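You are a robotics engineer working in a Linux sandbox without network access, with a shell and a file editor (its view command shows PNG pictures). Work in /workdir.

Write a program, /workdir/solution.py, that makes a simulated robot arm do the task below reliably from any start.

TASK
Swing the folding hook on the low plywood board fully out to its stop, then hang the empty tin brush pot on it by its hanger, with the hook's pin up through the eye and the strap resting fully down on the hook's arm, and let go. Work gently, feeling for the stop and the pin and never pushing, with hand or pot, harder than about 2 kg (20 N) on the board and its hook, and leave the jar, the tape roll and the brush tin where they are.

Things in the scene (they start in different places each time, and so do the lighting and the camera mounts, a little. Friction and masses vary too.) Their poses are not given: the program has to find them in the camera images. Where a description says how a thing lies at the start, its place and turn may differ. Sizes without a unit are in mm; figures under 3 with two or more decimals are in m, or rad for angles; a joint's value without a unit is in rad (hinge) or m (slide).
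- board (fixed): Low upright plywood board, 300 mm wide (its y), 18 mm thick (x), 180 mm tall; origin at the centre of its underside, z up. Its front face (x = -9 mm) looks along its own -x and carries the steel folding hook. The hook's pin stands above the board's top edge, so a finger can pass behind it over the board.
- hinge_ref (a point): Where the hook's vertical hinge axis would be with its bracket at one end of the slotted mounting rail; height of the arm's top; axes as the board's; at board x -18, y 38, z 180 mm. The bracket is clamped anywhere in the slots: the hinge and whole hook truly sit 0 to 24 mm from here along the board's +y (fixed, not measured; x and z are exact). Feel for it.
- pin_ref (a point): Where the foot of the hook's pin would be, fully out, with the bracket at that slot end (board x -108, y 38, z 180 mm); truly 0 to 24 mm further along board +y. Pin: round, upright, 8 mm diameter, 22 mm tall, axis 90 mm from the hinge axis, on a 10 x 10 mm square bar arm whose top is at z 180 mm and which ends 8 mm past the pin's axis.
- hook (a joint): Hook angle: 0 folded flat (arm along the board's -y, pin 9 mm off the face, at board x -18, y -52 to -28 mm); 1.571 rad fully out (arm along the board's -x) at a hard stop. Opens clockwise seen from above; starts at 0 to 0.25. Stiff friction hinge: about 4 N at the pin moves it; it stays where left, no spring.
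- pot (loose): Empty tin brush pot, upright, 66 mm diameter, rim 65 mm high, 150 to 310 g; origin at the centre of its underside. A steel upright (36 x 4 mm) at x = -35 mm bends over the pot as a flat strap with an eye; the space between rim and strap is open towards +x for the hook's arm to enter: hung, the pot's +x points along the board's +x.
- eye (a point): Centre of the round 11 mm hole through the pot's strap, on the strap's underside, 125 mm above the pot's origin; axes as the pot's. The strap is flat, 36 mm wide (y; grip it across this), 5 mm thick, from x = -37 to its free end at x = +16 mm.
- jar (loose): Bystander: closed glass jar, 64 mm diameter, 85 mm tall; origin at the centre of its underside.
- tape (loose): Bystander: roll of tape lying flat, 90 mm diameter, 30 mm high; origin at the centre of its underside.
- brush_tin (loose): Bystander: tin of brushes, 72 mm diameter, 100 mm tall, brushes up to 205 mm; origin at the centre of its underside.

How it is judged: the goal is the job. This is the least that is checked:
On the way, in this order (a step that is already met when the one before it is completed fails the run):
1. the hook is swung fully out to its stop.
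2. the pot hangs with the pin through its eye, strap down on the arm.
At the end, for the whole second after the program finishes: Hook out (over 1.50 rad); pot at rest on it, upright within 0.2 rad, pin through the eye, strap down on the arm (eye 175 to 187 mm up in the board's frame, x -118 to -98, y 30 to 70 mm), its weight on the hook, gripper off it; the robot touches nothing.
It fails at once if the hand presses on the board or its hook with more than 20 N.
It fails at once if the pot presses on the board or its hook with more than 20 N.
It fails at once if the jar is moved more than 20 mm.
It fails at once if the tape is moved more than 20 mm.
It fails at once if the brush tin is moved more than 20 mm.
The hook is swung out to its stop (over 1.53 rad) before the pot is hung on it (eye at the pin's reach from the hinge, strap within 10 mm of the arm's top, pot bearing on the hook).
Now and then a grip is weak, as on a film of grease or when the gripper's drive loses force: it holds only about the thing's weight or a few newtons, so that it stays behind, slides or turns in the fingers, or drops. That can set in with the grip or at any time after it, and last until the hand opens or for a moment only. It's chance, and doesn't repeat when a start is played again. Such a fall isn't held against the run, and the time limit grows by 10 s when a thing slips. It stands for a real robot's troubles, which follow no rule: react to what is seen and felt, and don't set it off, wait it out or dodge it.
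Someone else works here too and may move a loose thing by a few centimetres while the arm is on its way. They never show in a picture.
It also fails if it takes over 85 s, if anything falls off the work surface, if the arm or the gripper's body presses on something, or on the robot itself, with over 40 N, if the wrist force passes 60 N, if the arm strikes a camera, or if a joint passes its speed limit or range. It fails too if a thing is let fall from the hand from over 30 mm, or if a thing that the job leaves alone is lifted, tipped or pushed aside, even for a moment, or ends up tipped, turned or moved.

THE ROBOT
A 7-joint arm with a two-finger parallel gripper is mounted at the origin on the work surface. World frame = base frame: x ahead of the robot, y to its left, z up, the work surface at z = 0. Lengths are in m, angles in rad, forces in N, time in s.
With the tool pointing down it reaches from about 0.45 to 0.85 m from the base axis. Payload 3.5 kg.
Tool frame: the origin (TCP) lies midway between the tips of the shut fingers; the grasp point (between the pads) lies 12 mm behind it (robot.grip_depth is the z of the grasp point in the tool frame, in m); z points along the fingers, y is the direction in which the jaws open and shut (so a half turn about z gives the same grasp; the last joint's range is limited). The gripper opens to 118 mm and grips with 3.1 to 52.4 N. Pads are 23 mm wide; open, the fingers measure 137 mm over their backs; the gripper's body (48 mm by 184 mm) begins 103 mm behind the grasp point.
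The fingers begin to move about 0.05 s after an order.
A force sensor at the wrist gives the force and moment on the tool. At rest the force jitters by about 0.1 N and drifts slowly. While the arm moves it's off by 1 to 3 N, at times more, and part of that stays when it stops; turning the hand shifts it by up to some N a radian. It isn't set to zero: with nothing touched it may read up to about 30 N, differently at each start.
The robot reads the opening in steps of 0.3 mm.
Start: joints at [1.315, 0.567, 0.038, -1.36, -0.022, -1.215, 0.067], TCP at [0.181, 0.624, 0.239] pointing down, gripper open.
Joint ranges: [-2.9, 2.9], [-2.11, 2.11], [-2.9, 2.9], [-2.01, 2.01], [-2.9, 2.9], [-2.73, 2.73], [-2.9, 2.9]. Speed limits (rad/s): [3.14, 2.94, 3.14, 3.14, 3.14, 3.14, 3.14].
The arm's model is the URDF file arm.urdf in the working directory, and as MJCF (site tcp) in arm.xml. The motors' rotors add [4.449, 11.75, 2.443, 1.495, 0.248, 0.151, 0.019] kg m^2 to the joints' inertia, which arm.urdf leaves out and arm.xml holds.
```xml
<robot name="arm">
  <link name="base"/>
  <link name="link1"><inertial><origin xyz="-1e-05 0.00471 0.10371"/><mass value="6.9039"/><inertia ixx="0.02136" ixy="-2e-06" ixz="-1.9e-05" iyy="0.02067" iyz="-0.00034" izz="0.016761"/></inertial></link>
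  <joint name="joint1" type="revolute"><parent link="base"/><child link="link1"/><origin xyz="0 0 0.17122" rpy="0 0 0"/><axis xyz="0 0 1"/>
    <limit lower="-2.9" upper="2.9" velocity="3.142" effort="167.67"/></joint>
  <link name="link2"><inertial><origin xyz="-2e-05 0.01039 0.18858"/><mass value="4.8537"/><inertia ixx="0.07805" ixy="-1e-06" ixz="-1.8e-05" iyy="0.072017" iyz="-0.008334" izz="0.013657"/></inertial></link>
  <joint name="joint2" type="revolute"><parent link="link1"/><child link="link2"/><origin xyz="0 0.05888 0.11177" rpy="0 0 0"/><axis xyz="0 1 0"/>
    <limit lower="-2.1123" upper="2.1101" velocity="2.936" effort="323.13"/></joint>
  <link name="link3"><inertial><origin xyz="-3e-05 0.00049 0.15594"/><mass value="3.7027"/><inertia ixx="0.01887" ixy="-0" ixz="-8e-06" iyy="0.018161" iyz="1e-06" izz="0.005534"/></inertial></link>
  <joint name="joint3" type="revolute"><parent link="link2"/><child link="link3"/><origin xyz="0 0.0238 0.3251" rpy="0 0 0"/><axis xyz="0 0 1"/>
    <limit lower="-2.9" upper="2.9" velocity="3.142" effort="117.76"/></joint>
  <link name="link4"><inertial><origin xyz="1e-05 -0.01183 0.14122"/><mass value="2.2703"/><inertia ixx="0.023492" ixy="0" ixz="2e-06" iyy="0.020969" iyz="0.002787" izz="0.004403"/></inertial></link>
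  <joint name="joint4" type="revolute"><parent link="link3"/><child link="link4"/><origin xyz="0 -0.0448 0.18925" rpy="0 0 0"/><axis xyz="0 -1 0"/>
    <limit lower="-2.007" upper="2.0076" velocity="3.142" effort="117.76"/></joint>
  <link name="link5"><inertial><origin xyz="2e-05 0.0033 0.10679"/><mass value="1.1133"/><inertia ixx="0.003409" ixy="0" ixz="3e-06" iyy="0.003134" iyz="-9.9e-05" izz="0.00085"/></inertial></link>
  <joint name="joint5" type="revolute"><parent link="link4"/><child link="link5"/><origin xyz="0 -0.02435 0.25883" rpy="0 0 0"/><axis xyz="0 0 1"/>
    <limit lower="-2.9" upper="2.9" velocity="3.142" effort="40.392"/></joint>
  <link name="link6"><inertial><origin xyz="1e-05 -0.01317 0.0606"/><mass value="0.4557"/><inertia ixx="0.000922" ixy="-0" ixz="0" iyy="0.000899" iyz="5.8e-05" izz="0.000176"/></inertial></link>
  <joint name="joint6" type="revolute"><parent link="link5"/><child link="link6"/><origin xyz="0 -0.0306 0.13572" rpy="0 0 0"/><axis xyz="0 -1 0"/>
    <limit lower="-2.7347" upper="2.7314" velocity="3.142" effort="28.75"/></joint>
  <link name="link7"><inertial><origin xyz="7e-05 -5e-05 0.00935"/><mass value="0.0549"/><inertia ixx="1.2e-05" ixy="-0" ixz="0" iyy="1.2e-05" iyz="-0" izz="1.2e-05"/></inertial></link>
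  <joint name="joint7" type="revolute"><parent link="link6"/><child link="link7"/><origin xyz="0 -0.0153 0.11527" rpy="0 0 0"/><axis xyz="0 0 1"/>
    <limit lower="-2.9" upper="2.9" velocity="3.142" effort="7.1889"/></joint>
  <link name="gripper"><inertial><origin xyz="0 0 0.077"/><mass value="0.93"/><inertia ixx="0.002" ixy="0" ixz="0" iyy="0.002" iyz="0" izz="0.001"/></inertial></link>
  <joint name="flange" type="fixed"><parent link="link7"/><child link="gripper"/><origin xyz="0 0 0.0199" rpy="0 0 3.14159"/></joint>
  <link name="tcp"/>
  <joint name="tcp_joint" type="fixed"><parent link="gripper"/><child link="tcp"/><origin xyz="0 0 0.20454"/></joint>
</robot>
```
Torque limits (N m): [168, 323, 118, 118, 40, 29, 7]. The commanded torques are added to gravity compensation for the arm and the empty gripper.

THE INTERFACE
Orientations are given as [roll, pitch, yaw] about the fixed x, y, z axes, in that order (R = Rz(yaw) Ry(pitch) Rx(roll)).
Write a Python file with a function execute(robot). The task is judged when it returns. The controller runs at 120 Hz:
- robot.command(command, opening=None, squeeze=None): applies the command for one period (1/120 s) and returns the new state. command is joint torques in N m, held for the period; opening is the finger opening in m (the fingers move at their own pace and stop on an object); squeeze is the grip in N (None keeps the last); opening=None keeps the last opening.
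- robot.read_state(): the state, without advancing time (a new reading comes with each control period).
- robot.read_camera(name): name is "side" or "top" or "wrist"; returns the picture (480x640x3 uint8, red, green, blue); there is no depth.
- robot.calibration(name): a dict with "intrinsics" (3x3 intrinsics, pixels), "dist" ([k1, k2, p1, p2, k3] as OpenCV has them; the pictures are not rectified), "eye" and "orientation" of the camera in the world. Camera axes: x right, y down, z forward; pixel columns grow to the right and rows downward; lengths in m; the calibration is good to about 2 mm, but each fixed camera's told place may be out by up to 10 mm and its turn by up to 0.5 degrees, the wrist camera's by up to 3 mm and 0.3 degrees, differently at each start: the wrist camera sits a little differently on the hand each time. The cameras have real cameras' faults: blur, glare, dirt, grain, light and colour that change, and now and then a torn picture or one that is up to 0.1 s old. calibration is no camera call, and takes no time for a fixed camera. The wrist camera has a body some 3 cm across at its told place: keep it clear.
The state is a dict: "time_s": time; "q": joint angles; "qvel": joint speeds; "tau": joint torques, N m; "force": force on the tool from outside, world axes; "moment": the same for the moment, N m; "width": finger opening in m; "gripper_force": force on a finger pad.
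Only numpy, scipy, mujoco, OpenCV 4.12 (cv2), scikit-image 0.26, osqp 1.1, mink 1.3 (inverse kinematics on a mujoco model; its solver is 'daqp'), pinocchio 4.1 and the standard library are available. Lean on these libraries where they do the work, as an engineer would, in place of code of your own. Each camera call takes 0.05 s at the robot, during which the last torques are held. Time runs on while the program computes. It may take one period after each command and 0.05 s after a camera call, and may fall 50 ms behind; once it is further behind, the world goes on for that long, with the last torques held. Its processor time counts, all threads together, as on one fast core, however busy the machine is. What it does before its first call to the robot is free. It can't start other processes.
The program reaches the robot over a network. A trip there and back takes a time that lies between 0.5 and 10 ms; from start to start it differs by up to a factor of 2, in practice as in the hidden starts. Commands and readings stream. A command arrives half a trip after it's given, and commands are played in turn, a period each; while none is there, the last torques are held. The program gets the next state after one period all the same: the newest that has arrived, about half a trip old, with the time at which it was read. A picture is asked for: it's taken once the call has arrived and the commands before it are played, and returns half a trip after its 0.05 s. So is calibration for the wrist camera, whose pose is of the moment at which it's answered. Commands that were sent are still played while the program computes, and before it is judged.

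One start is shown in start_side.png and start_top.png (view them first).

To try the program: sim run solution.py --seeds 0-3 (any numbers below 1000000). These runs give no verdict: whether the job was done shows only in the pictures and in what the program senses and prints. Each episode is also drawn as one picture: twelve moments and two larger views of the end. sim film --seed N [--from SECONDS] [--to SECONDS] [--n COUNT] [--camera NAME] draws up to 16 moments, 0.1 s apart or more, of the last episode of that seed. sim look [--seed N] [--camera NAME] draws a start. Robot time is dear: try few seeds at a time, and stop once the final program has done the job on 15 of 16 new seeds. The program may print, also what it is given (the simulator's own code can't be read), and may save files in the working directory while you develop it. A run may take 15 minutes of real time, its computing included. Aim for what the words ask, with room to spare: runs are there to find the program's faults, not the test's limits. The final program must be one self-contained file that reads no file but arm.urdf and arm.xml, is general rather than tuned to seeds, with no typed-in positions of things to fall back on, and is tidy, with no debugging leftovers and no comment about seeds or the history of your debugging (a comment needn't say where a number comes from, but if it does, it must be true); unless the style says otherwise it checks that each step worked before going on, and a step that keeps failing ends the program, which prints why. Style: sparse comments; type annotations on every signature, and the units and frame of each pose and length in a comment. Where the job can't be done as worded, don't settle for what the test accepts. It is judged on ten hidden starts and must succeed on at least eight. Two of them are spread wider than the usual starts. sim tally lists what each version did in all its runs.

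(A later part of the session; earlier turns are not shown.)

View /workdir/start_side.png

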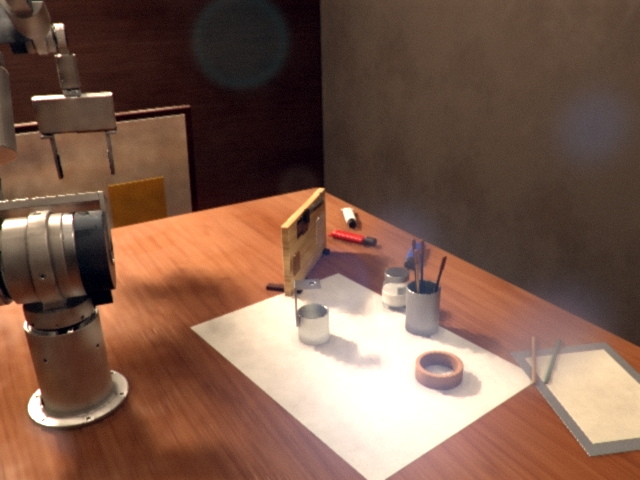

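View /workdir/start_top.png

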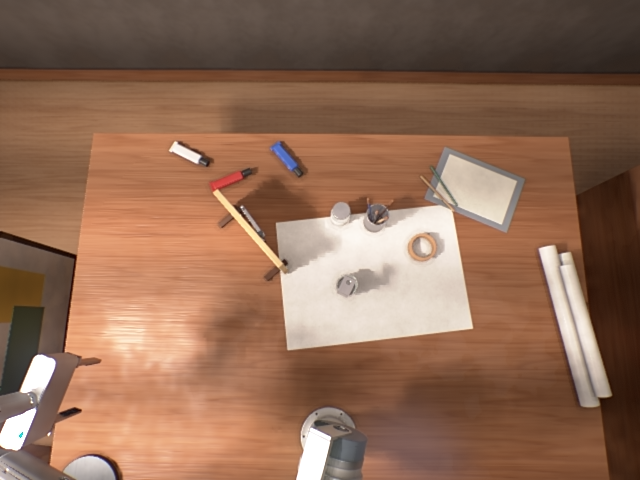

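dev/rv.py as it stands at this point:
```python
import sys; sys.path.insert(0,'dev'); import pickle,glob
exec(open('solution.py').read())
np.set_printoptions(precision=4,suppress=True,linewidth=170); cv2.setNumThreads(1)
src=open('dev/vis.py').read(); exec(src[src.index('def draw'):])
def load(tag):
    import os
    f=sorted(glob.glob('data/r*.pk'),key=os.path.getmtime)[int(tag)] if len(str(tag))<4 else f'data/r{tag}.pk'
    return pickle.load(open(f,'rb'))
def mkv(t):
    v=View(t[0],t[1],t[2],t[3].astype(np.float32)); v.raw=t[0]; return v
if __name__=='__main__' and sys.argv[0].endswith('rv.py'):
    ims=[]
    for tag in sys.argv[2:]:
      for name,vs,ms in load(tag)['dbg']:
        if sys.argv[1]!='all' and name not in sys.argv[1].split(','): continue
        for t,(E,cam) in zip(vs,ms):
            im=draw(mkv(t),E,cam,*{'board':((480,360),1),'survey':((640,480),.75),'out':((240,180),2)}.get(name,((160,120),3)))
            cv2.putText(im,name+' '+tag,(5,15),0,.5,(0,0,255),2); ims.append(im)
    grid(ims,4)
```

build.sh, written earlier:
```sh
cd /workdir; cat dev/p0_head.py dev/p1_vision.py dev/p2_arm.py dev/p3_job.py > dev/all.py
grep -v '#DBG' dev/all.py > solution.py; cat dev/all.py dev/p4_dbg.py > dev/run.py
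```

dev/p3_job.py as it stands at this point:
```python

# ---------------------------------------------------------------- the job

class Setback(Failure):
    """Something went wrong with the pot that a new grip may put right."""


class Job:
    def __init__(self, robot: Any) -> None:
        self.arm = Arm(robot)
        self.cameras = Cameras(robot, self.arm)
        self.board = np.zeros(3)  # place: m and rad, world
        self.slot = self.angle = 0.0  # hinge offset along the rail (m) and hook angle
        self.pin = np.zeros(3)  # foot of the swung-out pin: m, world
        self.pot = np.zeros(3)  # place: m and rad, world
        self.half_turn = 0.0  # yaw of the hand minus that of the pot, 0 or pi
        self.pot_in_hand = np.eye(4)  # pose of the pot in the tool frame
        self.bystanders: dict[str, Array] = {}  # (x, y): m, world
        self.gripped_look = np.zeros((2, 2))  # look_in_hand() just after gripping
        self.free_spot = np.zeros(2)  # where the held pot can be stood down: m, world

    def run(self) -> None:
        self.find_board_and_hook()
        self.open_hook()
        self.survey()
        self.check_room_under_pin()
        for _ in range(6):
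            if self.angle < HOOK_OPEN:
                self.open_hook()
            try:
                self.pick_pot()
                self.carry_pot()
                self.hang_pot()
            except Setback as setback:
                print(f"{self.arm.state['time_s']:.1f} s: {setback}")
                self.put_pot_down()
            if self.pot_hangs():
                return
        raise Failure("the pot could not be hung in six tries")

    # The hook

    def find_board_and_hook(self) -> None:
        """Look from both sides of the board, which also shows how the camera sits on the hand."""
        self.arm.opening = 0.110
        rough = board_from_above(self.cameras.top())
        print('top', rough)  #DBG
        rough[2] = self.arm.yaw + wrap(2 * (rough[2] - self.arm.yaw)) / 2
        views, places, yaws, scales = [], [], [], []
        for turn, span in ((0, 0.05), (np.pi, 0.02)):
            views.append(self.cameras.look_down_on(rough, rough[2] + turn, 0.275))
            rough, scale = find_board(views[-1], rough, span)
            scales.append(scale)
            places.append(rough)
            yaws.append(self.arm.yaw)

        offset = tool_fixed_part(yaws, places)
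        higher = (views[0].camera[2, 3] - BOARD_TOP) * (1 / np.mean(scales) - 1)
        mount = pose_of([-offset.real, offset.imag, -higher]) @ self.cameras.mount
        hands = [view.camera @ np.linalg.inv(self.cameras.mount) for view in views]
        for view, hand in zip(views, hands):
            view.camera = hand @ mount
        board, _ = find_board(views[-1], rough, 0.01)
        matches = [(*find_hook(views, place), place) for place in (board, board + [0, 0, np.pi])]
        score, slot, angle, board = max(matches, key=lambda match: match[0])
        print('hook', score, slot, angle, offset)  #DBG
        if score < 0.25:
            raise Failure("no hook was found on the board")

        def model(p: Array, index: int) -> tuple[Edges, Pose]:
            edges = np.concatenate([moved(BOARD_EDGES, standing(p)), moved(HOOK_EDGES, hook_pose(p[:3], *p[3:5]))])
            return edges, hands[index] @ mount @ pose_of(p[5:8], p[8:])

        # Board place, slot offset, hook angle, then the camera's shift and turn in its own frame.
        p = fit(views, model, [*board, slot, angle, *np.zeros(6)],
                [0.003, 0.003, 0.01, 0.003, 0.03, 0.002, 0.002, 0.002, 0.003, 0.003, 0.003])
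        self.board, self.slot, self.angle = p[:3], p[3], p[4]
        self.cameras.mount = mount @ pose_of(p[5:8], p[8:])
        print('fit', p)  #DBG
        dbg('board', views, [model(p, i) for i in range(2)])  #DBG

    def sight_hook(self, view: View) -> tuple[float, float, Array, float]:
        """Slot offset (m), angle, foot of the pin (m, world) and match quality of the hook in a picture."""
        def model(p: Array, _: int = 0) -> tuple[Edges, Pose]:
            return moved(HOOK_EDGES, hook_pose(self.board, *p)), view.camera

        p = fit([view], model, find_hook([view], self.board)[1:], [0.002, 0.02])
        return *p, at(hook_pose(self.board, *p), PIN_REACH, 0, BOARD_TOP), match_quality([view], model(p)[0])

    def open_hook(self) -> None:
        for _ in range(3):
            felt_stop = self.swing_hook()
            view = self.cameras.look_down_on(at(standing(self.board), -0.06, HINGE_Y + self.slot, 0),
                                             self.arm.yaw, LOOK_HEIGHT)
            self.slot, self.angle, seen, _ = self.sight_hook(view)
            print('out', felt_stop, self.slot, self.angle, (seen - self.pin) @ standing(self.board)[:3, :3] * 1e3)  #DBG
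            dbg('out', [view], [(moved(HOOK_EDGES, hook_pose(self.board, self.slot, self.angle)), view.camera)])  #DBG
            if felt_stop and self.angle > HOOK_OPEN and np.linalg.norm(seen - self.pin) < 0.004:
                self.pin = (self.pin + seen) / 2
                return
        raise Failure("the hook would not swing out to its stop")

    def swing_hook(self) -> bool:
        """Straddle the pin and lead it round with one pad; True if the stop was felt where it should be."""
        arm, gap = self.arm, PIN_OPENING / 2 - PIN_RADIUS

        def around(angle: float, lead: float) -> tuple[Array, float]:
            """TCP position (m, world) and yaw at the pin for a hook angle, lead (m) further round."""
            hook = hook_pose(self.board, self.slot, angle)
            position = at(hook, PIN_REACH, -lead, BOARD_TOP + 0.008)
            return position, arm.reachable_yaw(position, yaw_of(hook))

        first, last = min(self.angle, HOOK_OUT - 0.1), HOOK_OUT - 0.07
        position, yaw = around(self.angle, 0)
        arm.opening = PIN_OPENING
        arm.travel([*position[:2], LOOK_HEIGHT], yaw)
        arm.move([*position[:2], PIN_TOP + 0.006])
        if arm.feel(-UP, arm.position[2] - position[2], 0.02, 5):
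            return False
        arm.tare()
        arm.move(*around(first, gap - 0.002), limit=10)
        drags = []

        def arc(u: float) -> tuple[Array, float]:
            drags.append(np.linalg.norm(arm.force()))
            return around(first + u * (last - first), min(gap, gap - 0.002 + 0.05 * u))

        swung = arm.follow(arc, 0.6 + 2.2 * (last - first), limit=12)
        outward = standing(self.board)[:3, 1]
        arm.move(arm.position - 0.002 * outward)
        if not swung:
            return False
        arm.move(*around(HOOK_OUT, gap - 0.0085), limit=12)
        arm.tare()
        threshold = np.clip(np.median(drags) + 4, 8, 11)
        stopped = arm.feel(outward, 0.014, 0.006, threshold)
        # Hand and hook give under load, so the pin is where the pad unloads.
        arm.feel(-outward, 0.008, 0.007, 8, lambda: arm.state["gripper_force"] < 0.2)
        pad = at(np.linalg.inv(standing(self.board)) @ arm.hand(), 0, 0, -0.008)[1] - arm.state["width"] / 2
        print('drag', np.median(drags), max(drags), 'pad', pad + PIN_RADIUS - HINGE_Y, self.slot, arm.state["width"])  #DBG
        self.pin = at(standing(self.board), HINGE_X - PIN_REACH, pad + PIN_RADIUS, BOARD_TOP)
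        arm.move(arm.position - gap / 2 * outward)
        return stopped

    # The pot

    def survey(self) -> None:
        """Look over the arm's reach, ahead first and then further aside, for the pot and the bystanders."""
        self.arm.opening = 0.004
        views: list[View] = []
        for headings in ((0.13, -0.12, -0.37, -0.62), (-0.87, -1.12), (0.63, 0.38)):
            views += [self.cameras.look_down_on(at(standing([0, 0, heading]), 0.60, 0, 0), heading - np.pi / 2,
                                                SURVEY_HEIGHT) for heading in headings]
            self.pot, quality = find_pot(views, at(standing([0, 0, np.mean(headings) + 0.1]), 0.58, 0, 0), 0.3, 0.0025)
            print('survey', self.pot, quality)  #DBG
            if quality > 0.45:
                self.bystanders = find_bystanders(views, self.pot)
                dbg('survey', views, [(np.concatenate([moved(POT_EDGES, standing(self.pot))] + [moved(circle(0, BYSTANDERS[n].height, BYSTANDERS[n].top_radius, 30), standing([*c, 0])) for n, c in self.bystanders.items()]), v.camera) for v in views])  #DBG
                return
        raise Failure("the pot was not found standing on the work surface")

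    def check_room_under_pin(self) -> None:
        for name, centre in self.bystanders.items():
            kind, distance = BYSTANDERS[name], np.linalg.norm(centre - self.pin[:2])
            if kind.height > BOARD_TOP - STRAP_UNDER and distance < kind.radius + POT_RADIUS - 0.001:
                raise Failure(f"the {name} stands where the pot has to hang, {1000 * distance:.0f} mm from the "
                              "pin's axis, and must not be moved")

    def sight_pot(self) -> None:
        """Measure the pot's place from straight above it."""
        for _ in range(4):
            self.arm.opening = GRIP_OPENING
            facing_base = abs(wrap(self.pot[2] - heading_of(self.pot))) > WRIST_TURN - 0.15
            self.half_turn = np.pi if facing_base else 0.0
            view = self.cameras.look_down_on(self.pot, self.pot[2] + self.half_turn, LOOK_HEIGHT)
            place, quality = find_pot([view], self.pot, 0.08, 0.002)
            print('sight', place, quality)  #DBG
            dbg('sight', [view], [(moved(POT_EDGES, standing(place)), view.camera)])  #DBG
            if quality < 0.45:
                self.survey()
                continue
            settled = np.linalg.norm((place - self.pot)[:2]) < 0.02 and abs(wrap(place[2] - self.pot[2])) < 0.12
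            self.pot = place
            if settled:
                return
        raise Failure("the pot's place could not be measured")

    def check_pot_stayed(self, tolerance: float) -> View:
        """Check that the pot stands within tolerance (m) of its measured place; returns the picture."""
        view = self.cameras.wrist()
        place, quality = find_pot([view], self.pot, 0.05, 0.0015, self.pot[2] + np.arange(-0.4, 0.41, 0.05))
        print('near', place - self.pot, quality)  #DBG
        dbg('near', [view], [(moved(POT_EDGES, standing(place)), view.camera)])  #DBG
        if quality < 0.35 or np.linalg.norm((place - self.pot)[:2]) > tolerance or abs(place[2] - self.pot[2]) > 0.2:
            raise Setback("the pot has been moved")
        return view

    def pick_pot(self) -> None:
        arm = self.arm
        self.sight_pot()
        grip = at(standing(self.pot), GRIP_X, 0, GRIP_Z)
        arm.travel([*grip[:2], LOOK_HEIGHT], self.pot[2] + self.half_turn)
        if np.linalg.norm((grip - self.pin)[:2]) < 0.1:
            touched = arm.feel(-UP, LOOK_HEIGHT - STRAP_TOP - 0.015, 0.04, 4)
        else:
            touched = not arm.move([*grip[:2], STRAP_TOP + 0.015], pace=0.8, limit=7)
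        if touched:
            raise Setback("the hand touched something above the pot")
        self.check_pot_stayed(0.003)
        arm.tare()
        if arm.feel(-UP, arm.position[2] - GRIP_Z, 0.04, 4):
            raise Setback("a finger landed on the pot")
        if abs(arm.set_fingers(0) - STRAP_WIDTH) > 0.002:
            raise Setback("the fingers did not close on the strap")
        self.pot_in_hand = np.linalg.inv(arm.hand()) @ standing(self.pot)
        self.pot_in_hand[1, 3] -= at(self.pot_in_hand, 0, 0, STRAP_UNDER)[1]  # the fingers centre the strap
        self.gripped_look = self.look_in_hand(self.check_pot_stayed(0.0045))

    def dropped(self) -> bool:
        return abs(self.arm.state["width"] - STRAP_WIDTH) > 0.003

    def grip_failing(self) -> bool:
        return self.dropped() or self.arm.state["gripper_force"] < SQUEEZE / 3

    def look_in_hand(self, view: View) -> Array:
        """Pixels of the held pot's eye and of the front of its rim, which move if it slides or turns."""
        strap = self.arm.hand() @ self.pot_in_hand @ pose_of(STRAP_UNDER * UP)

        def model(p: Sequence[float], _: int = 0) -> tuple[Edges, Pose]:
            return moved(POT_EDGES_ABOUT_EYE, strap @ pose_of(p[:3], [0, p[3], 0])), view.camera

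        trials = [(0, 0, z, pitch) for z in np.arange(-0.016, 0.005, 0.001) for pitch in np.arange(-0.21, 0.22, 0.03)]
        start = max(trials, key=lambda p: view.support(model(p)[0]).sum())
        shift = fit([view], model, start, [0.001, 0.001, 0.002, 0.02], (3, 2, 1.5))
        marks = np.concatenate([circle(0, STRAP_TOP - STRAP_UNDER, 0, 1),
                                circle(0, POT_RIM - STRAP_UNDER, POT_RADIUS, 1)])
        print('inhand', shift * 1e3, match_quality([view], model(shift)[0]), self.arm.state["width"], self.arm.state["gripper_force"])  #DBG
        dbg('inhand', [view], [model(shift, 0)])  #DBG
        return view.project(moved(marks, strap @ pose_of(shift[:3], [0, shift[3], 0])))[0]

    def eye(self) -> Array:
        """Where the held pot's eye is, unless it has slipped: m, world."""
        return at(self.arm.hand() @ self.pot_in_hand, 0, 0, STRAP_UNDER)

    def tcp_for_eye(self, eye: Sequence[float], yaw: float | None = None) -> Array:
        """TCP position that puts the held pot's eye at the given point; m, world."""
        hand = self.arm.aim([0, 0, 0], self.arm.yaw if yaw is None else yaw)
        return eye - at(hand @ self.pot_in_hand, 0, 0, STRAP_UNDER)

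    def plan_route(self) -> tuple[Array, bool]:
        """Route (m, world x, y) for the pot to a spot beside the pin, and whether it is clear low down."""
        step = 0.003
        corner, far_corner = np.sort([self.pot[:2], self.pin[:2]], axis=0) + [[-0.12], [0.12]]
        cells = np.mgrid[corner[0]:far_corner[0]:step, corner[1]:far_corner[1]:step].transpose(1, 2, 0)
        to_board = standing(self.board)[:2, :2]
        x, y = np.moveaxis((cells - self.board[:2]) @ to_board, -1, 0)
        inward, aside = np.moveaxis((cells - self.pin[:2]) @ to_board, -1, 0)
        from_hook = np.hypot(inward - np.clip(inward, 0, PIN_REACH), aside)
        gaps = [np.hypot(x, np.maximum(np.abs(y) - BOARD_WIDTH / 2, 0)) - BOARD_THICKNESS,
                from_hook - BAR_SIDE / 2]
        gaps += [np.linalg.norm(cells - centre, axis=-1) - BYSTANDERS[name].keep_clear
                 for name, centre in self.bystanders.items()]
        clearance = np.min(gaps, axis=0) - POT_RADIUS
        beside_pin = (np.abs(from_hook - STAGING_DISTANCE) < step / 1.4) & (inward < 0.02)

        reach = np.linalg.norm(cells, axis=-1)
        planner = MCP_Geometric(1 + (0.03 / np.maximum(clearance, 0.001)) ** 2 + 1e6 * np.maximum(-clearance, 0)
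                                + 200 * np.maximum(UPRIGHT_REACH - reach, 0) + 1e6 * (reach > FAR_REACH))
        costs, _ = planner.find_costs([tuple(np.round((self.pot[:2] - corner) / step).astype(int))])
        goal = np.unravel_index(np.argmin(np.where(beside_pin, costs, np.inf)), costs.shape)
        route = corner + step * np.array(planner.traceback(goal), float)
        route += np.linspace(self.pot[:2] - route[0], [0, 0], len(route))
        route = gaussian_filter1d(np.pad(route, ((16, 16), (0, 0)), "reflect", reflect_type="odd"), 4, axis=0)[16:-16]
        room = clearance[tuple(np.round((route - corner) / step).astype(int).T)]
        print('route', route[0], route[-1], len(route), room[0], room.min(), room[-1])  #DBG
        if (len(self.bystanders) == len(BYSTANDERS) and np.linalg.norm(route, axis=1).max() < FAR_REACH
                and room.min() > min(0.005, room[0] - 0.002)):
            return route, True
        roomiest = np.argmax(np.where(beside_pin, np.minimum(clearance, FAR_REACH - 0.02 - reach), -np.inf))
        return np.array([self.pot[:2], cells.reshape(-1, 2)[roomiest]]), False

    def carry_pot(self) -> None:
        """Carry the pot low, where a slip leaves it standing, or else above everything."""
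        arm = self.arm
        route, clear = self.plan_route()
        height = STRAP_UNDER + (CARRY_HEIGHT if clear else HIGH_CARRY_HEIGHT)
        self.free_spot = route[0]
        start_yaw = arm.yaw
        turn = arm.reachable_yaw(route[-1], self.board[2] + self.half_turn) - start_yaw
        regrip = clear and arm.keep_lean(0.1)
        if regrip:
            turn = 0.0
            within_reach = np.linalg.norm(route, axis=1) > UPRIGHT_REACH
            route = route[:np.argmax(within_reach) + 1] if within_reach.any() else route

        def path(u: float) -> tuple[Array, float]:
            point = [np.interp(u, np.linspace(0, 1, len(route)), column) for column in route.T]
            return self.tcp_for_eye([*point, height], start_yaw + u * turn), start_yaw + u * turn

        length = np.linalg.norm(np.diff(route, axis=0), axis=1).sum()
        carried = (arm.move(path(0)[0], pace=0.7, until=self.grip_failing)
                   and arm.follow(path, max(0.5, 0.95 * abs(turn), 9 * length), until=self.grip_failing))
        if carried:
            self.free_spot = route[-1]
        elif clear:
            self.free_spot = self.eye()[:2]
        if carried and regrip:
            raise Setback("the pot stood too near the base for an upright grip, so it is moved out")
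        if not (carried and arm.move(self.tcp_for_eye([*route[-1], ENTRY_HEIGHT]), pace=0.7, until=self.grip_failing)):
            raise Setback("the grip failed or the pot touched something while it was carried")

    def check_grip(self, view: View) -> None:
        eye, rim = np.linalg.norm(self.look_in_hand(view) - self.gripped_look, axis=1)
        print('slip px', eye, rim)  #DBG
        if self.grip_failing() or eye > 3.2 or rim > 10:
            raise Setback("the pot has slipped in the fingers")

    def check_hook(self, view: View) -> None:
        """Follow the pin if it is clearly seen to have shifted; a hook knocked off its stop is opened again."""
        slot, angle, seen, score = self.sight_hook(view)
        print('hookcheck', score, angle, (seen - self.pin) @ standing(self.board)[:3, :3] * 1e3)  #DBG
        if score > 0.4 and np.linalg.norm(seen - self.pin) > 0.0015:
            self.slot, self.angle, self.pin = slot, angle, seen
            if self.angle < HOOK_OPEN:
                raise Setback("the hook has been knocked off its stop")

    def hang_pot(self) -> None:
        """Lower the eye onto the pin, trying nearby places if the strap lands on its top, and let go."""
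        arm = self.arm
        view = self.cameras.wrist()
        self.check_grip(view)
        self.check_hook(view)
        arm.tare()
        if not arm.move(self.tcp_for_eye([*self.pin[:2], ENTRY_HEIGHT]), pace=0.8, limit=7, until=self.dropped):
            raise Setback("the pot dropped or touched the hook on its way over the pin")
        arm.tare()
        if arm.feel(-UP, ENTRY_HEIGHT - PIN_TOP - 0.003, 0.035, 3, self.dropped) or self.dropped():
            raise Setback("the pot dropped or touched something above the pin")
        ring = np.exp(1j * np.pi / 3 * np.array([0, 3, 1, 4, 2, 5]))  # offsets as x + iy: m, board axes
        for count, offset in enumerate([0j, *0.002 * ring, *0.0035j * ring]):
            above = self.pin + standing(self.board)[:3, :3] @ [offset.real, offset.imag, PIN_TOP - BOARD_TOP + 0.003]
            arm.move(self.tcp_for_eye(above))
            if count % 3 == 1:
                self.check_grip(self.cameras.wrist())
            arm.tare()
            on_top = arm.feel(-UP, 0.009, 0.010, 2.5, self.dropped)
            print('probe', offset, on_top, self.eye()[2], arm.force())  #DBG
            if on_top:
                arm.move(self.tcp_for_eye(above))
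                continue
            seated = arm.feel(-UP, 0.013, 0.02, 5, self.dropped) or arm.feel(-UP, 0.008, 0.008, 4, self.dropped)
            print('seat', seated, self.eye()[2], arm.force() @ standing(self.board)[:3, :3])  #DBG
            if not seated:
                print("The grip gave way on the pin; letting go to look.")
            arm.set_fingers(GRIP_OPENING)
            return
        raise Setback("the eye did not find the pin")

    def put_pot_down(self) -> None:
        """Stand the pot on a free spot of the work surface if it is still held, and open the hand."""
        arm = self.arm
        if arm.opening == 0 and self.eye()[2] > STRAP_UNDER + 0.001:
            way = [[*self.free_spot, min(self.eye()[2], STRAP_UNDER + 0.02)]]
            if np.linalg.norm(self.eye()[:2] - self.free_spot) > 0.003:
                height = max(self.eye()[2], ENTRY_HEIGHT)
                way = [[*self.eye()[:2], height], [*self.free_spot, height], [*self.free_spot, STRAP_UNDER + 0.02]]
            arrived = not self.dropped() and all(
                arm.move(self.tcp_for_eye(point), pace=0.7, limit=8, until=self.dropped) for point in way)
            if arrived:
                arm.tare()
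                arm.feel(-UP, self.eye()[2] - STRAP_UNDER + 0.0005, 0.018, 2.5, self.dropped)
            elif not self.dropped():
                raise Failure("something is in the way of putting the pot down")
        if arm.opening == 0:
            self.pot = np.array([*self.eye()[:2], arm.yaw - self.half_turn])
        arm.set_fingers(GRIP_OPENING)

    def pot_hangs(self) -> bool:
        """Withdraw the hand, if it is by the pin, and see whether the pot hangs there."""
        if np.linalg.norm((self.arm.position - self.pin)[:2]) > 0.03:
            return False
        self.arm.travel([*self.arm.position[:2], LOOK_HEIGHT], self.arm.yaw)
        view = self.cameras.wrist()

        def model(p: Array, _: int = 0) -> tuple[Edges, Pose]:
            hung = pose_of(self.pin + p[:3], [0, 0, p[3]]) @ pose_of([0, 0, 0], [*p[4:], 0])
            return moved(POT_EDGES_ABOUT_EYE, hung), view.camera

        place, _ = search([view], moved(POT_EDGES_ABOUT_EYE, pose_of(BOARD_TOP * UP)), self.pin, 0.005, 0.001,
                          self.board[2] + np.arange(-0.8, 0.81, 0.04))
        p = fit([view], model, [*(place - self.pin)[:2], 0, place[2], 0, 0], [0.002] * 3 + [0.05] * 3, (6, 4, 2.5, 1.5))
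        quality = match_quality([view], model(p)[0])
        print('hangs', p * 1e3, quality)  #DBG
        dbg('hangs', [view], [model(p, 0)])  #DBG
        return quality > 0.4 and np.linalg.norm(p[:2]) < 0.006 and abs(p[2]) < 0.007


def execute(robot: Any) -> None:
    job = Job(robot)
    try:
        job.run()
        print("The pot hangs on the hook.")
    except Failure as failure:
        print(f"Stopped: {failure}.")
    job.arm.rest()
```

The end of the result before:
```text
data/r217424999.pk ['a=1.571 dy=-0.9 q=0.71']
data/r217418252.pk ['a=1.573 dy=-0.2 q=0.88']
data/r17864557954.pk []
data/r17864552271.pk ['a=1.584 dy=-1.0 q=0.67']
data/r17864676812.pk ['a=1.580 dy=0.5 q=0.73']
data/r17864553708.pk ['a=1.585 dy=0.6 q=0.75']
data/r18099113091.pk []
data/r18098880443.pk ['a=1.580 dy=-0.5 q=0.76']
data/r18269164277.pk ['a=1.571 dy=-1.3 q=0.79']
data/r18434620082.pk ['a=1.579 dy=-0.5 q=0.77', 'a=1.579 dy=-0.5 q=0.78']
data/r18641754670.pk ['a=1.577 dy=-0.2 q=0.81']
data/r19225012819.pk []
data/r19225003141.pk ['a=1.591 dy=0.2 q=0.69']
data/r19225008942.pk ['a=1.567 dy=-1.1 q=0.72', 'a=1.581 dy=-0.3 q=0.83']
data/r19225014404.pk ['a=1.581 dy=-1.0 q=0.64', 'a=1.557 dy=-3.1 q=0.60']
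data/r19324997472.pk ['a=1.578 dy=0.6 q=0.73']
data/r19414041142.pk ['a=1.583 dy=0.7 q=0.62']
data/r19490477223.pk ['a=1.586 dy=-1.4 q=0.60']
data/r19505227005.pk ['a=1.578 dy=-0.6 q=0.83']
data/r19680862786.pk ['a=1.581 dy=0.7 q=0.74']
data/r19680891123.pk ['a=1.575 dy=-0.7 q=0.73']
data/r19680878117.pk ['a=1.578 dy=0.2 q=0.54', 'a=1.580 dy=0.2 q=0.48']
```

```bash
cd /workdir; sed -i 's/np.linalg.norm(seen - self.pin) > 0.0015/np.linalg.norm(seen - self.pin) > 0.002/' dev/p3_job.py; sh dev/build.sh
mk(){ cat dev/run.py dev/p5_inj.py | sed 's/< 68:/< 0:/' > dev/$1.py; echo "WHEN = lambda j: $2; LEN = $3" >> dev/$1.py; }
mk ia "j.eye()[2] > .15" 0.06
sim run dev/ia.py --seeds 7 > oa.txt & sim run dev/run.py --seeds 20,31 > ob.txt; wait; cat oa.txt ob.txt | grep -vE "\] (top|board|fit|hook|drag|out|tape|jar|brush) "; python dev/rv.py inhand,hangs,near -1 -2 -3
```

View /workdir/m.png

```text
seed 7: ran (51.51 s, 3.86 s of it while the program computed)
  peaks (forces smoothed over 0.04 s; joint_speed as a share of its limit): {'wrist_N': 8.64, 'joint_speed': 0.76}
  printed:
    [26.1] survey [0.4308 0.0243 2.9886] 0.649906409363544
    [28.3] sight [0.4313 0.023  3.0047] 0.73284697834607
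    [30.1] near [-0.      0.0001 -0.0061] 0.6929701395005283
    [31.9] near [-0.0001 -0.     -0.003 ] 0.5780689372980793
    [32.0] inhand [  0.7037   0.1618  -0.785  -33.9758] 0.6470388268916137 0.035375 39.99567076563835
    [32.0] route [0.4313 0.023 ] [0.5993 0.137 ] 59 0.1180154427876429 0.017905562651988373 0.017905562651988373
    [32.4] INJECT [0.4311 0.0231 0.1507]
    [33.2] 33.2 s: the pot stood too near the base for an upright grip, so it is moved out
    [36.6] sight [0.5013 0.0336 3.0147] 0.6843861702205082
    [38.7] near [-0.001  -0.0001 -0.0077] 0.7314049460890351
    [40.5] near [-0.0011  0.0002 -0.0114] 0.679953886495008
    [40.6] inhand [0.4089 0.0317 1.2396 7.1377] 0.6679024196305517 0.035375 39.99337166547775
    [40.6] route [0.5013 0.0336] [0.5973 0.1386] 36 0.09514838579678964 0.01785812926644588 0.01785812926644588
    [43.6] inhand [-0.5715  0.3835  2.7716  1.2234] 0.6129466425343785 0.035375 39.99297648668289
    [43.6] slip px 0.7557911606573074 0.6341679078734389
    [44.2] hookcheck 0.689872025245674 1.5788309804506764 [-0.0015 -0.4454  0.    ]
    [47.1] probe 0j False 0.1958645151845362 [-0.2268  0.1017 -0.1448]
    [48.3] seat True 0.17879592562586058 [-0.5325  0.2678  4.2911]
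    [50.0] hangs [   0.0244   -0.2571    1.6929 2366.5932   -0.7275   -4.0839] 0.6112505967294533
    [50.0] The pot hangs on the hook.
    [50.2] saved 20099425442
seed 7 drawn, picture: /workdir/pics/film_43_7.png
1 run
seed 20: ran (53.89 s, 3.82 s of it while the program computed)
  peaks (forces smoothed over 0.04 s; joint_speed as a share of its limit): {'wrist_N': 8.49, 'joint_speed': 0.79}; upsets: ['pot was moved 26 mm at 27.9 s']
  printed:
    [26.7] survey [ 0.4765 -0.0047  3.3143] 0.7183698683323962
    [29.1] sight [0.4568 0.0101 3.3306] 0.7845875977344808
    [30.1] sight [0.4568 0.0101 3.3227] 0.7577656298884009
    [31.9] near [-0.0015 -0.0004  0.0047] 0.6820515624443402
    [33.8] near [-0.0017 -0.0006 -0.0012] 0.5502512661963492
    [33.8] inhand [-1.065   0.0919  4.4325 49.1177] 0.5420580325026149 0.035375 40.008333921432495
    [33.8] route [0.4568 0.0101] [0.7388 0.0671] 155 0.04227176567933365 0.008038288017230166 0.017815393737973258
    [40.1] inhand [ 0.2747  0.3969  1.9619 -1.69  ] 0.7022781192774793 0.035375 39.99752014875412
    [40.1] slip px 1.1574025485955892 5.371339544690731
    [40.6] hookcheck 0.031093309582537372 1.2518264455622197 [  4.5391 -10.6603   0.    ]
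    [43.5] probe 0j False 0.19583923207645454 [0.0947 0.3083 0.0883]
    [44.6] seat True 0.179600006775418 [-0.3693 -0.0831  4.0972]
    [46.4] hangs [   1.2002   -1.6646    0.5853 2518.5898   -3.1643  -31.3871] 0.6719361519697553
    [52.4] moved mm {'tape': 0.0, 'jar': 0.2, 'brush tin': 0.2}
    [52.4] The pot hangs on the hook.
    [52.6] saved 20099426553
seed 31: ran (55.18 s, 4.0 s of it while the program computed)
  peaks (forces smoothed over 0.04 s; joint_speed as a share of its limit): {'wrist_N': 9.85, 'joint_speed': 0.79}; upsets: ['pot was moved 18 mm at 29.6 s']
  printed:
    [26.9] survey [ 0.4617 -0.2601  2.8249] 0.699306416506617
    [29.3] sight [ 0.4628 -0.2603  2.8332] 0.8088494391533846
    [31.4] near [-0.0007  0.0188 -0.0083] 0.5905001471818591
    [31.4] 31.4 s: the pot has been moved
    [33.5] sight [ 0.4632 -0.242   2.8328] 0.7795052614753248
    [35.5] near [-0.0011  0.0006 -0.0002] 0.6877963223130309
    [37.3] near [-0.0013  0.0012  0.0278] 0.5950230477160964
    [37.4] inhand [ 0.4531 -0.565   2.0692  8.4417] 0.5562394704891439 0.035375 39.99790996313095
    [37.4] route [ 0.4632 -0.242 ] [ 0.5952 -0.047 ] 66 0.06468025548104474 0.018124424450498416 0.018124424450498416
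    [41.4] inhand [-0.3203 -0.3036  3.1864 29.6624] 0.610310311881354 0.035375 39.999726712703705
    [41.4] slip px 0.557630810643874 2.5827290174517348
    [41.9] hookcheck 0.47508488211632194 1.6045656322694235 [ 0.0511 -1.0668 -0.    ]
    [44.8] probe 0j False 0.1958133945509754 [-0.4037 -0.3773  0.0705]
    [46.0] seat True 0.17878933755387338 [-0.3336  0.2826  4.0117]
    [47.7] hangs [  -0.5518    1.0787   -1.2414 2478.0949   -8.5487   -5.1408] 0.5460210675307199
    [53.7] moved mm {'tape': 0.0, 'jar': 0.1, 'brush tin': 0.1}
    [53.7] The pot hangs on the hook.
    [53.9] saved 20099427132
seed 20 drawn, picture: /workdir/pics/film_45_20.png
seed 31 drawn, picture: /workdir/pics/film_45_31.png
2 run
```

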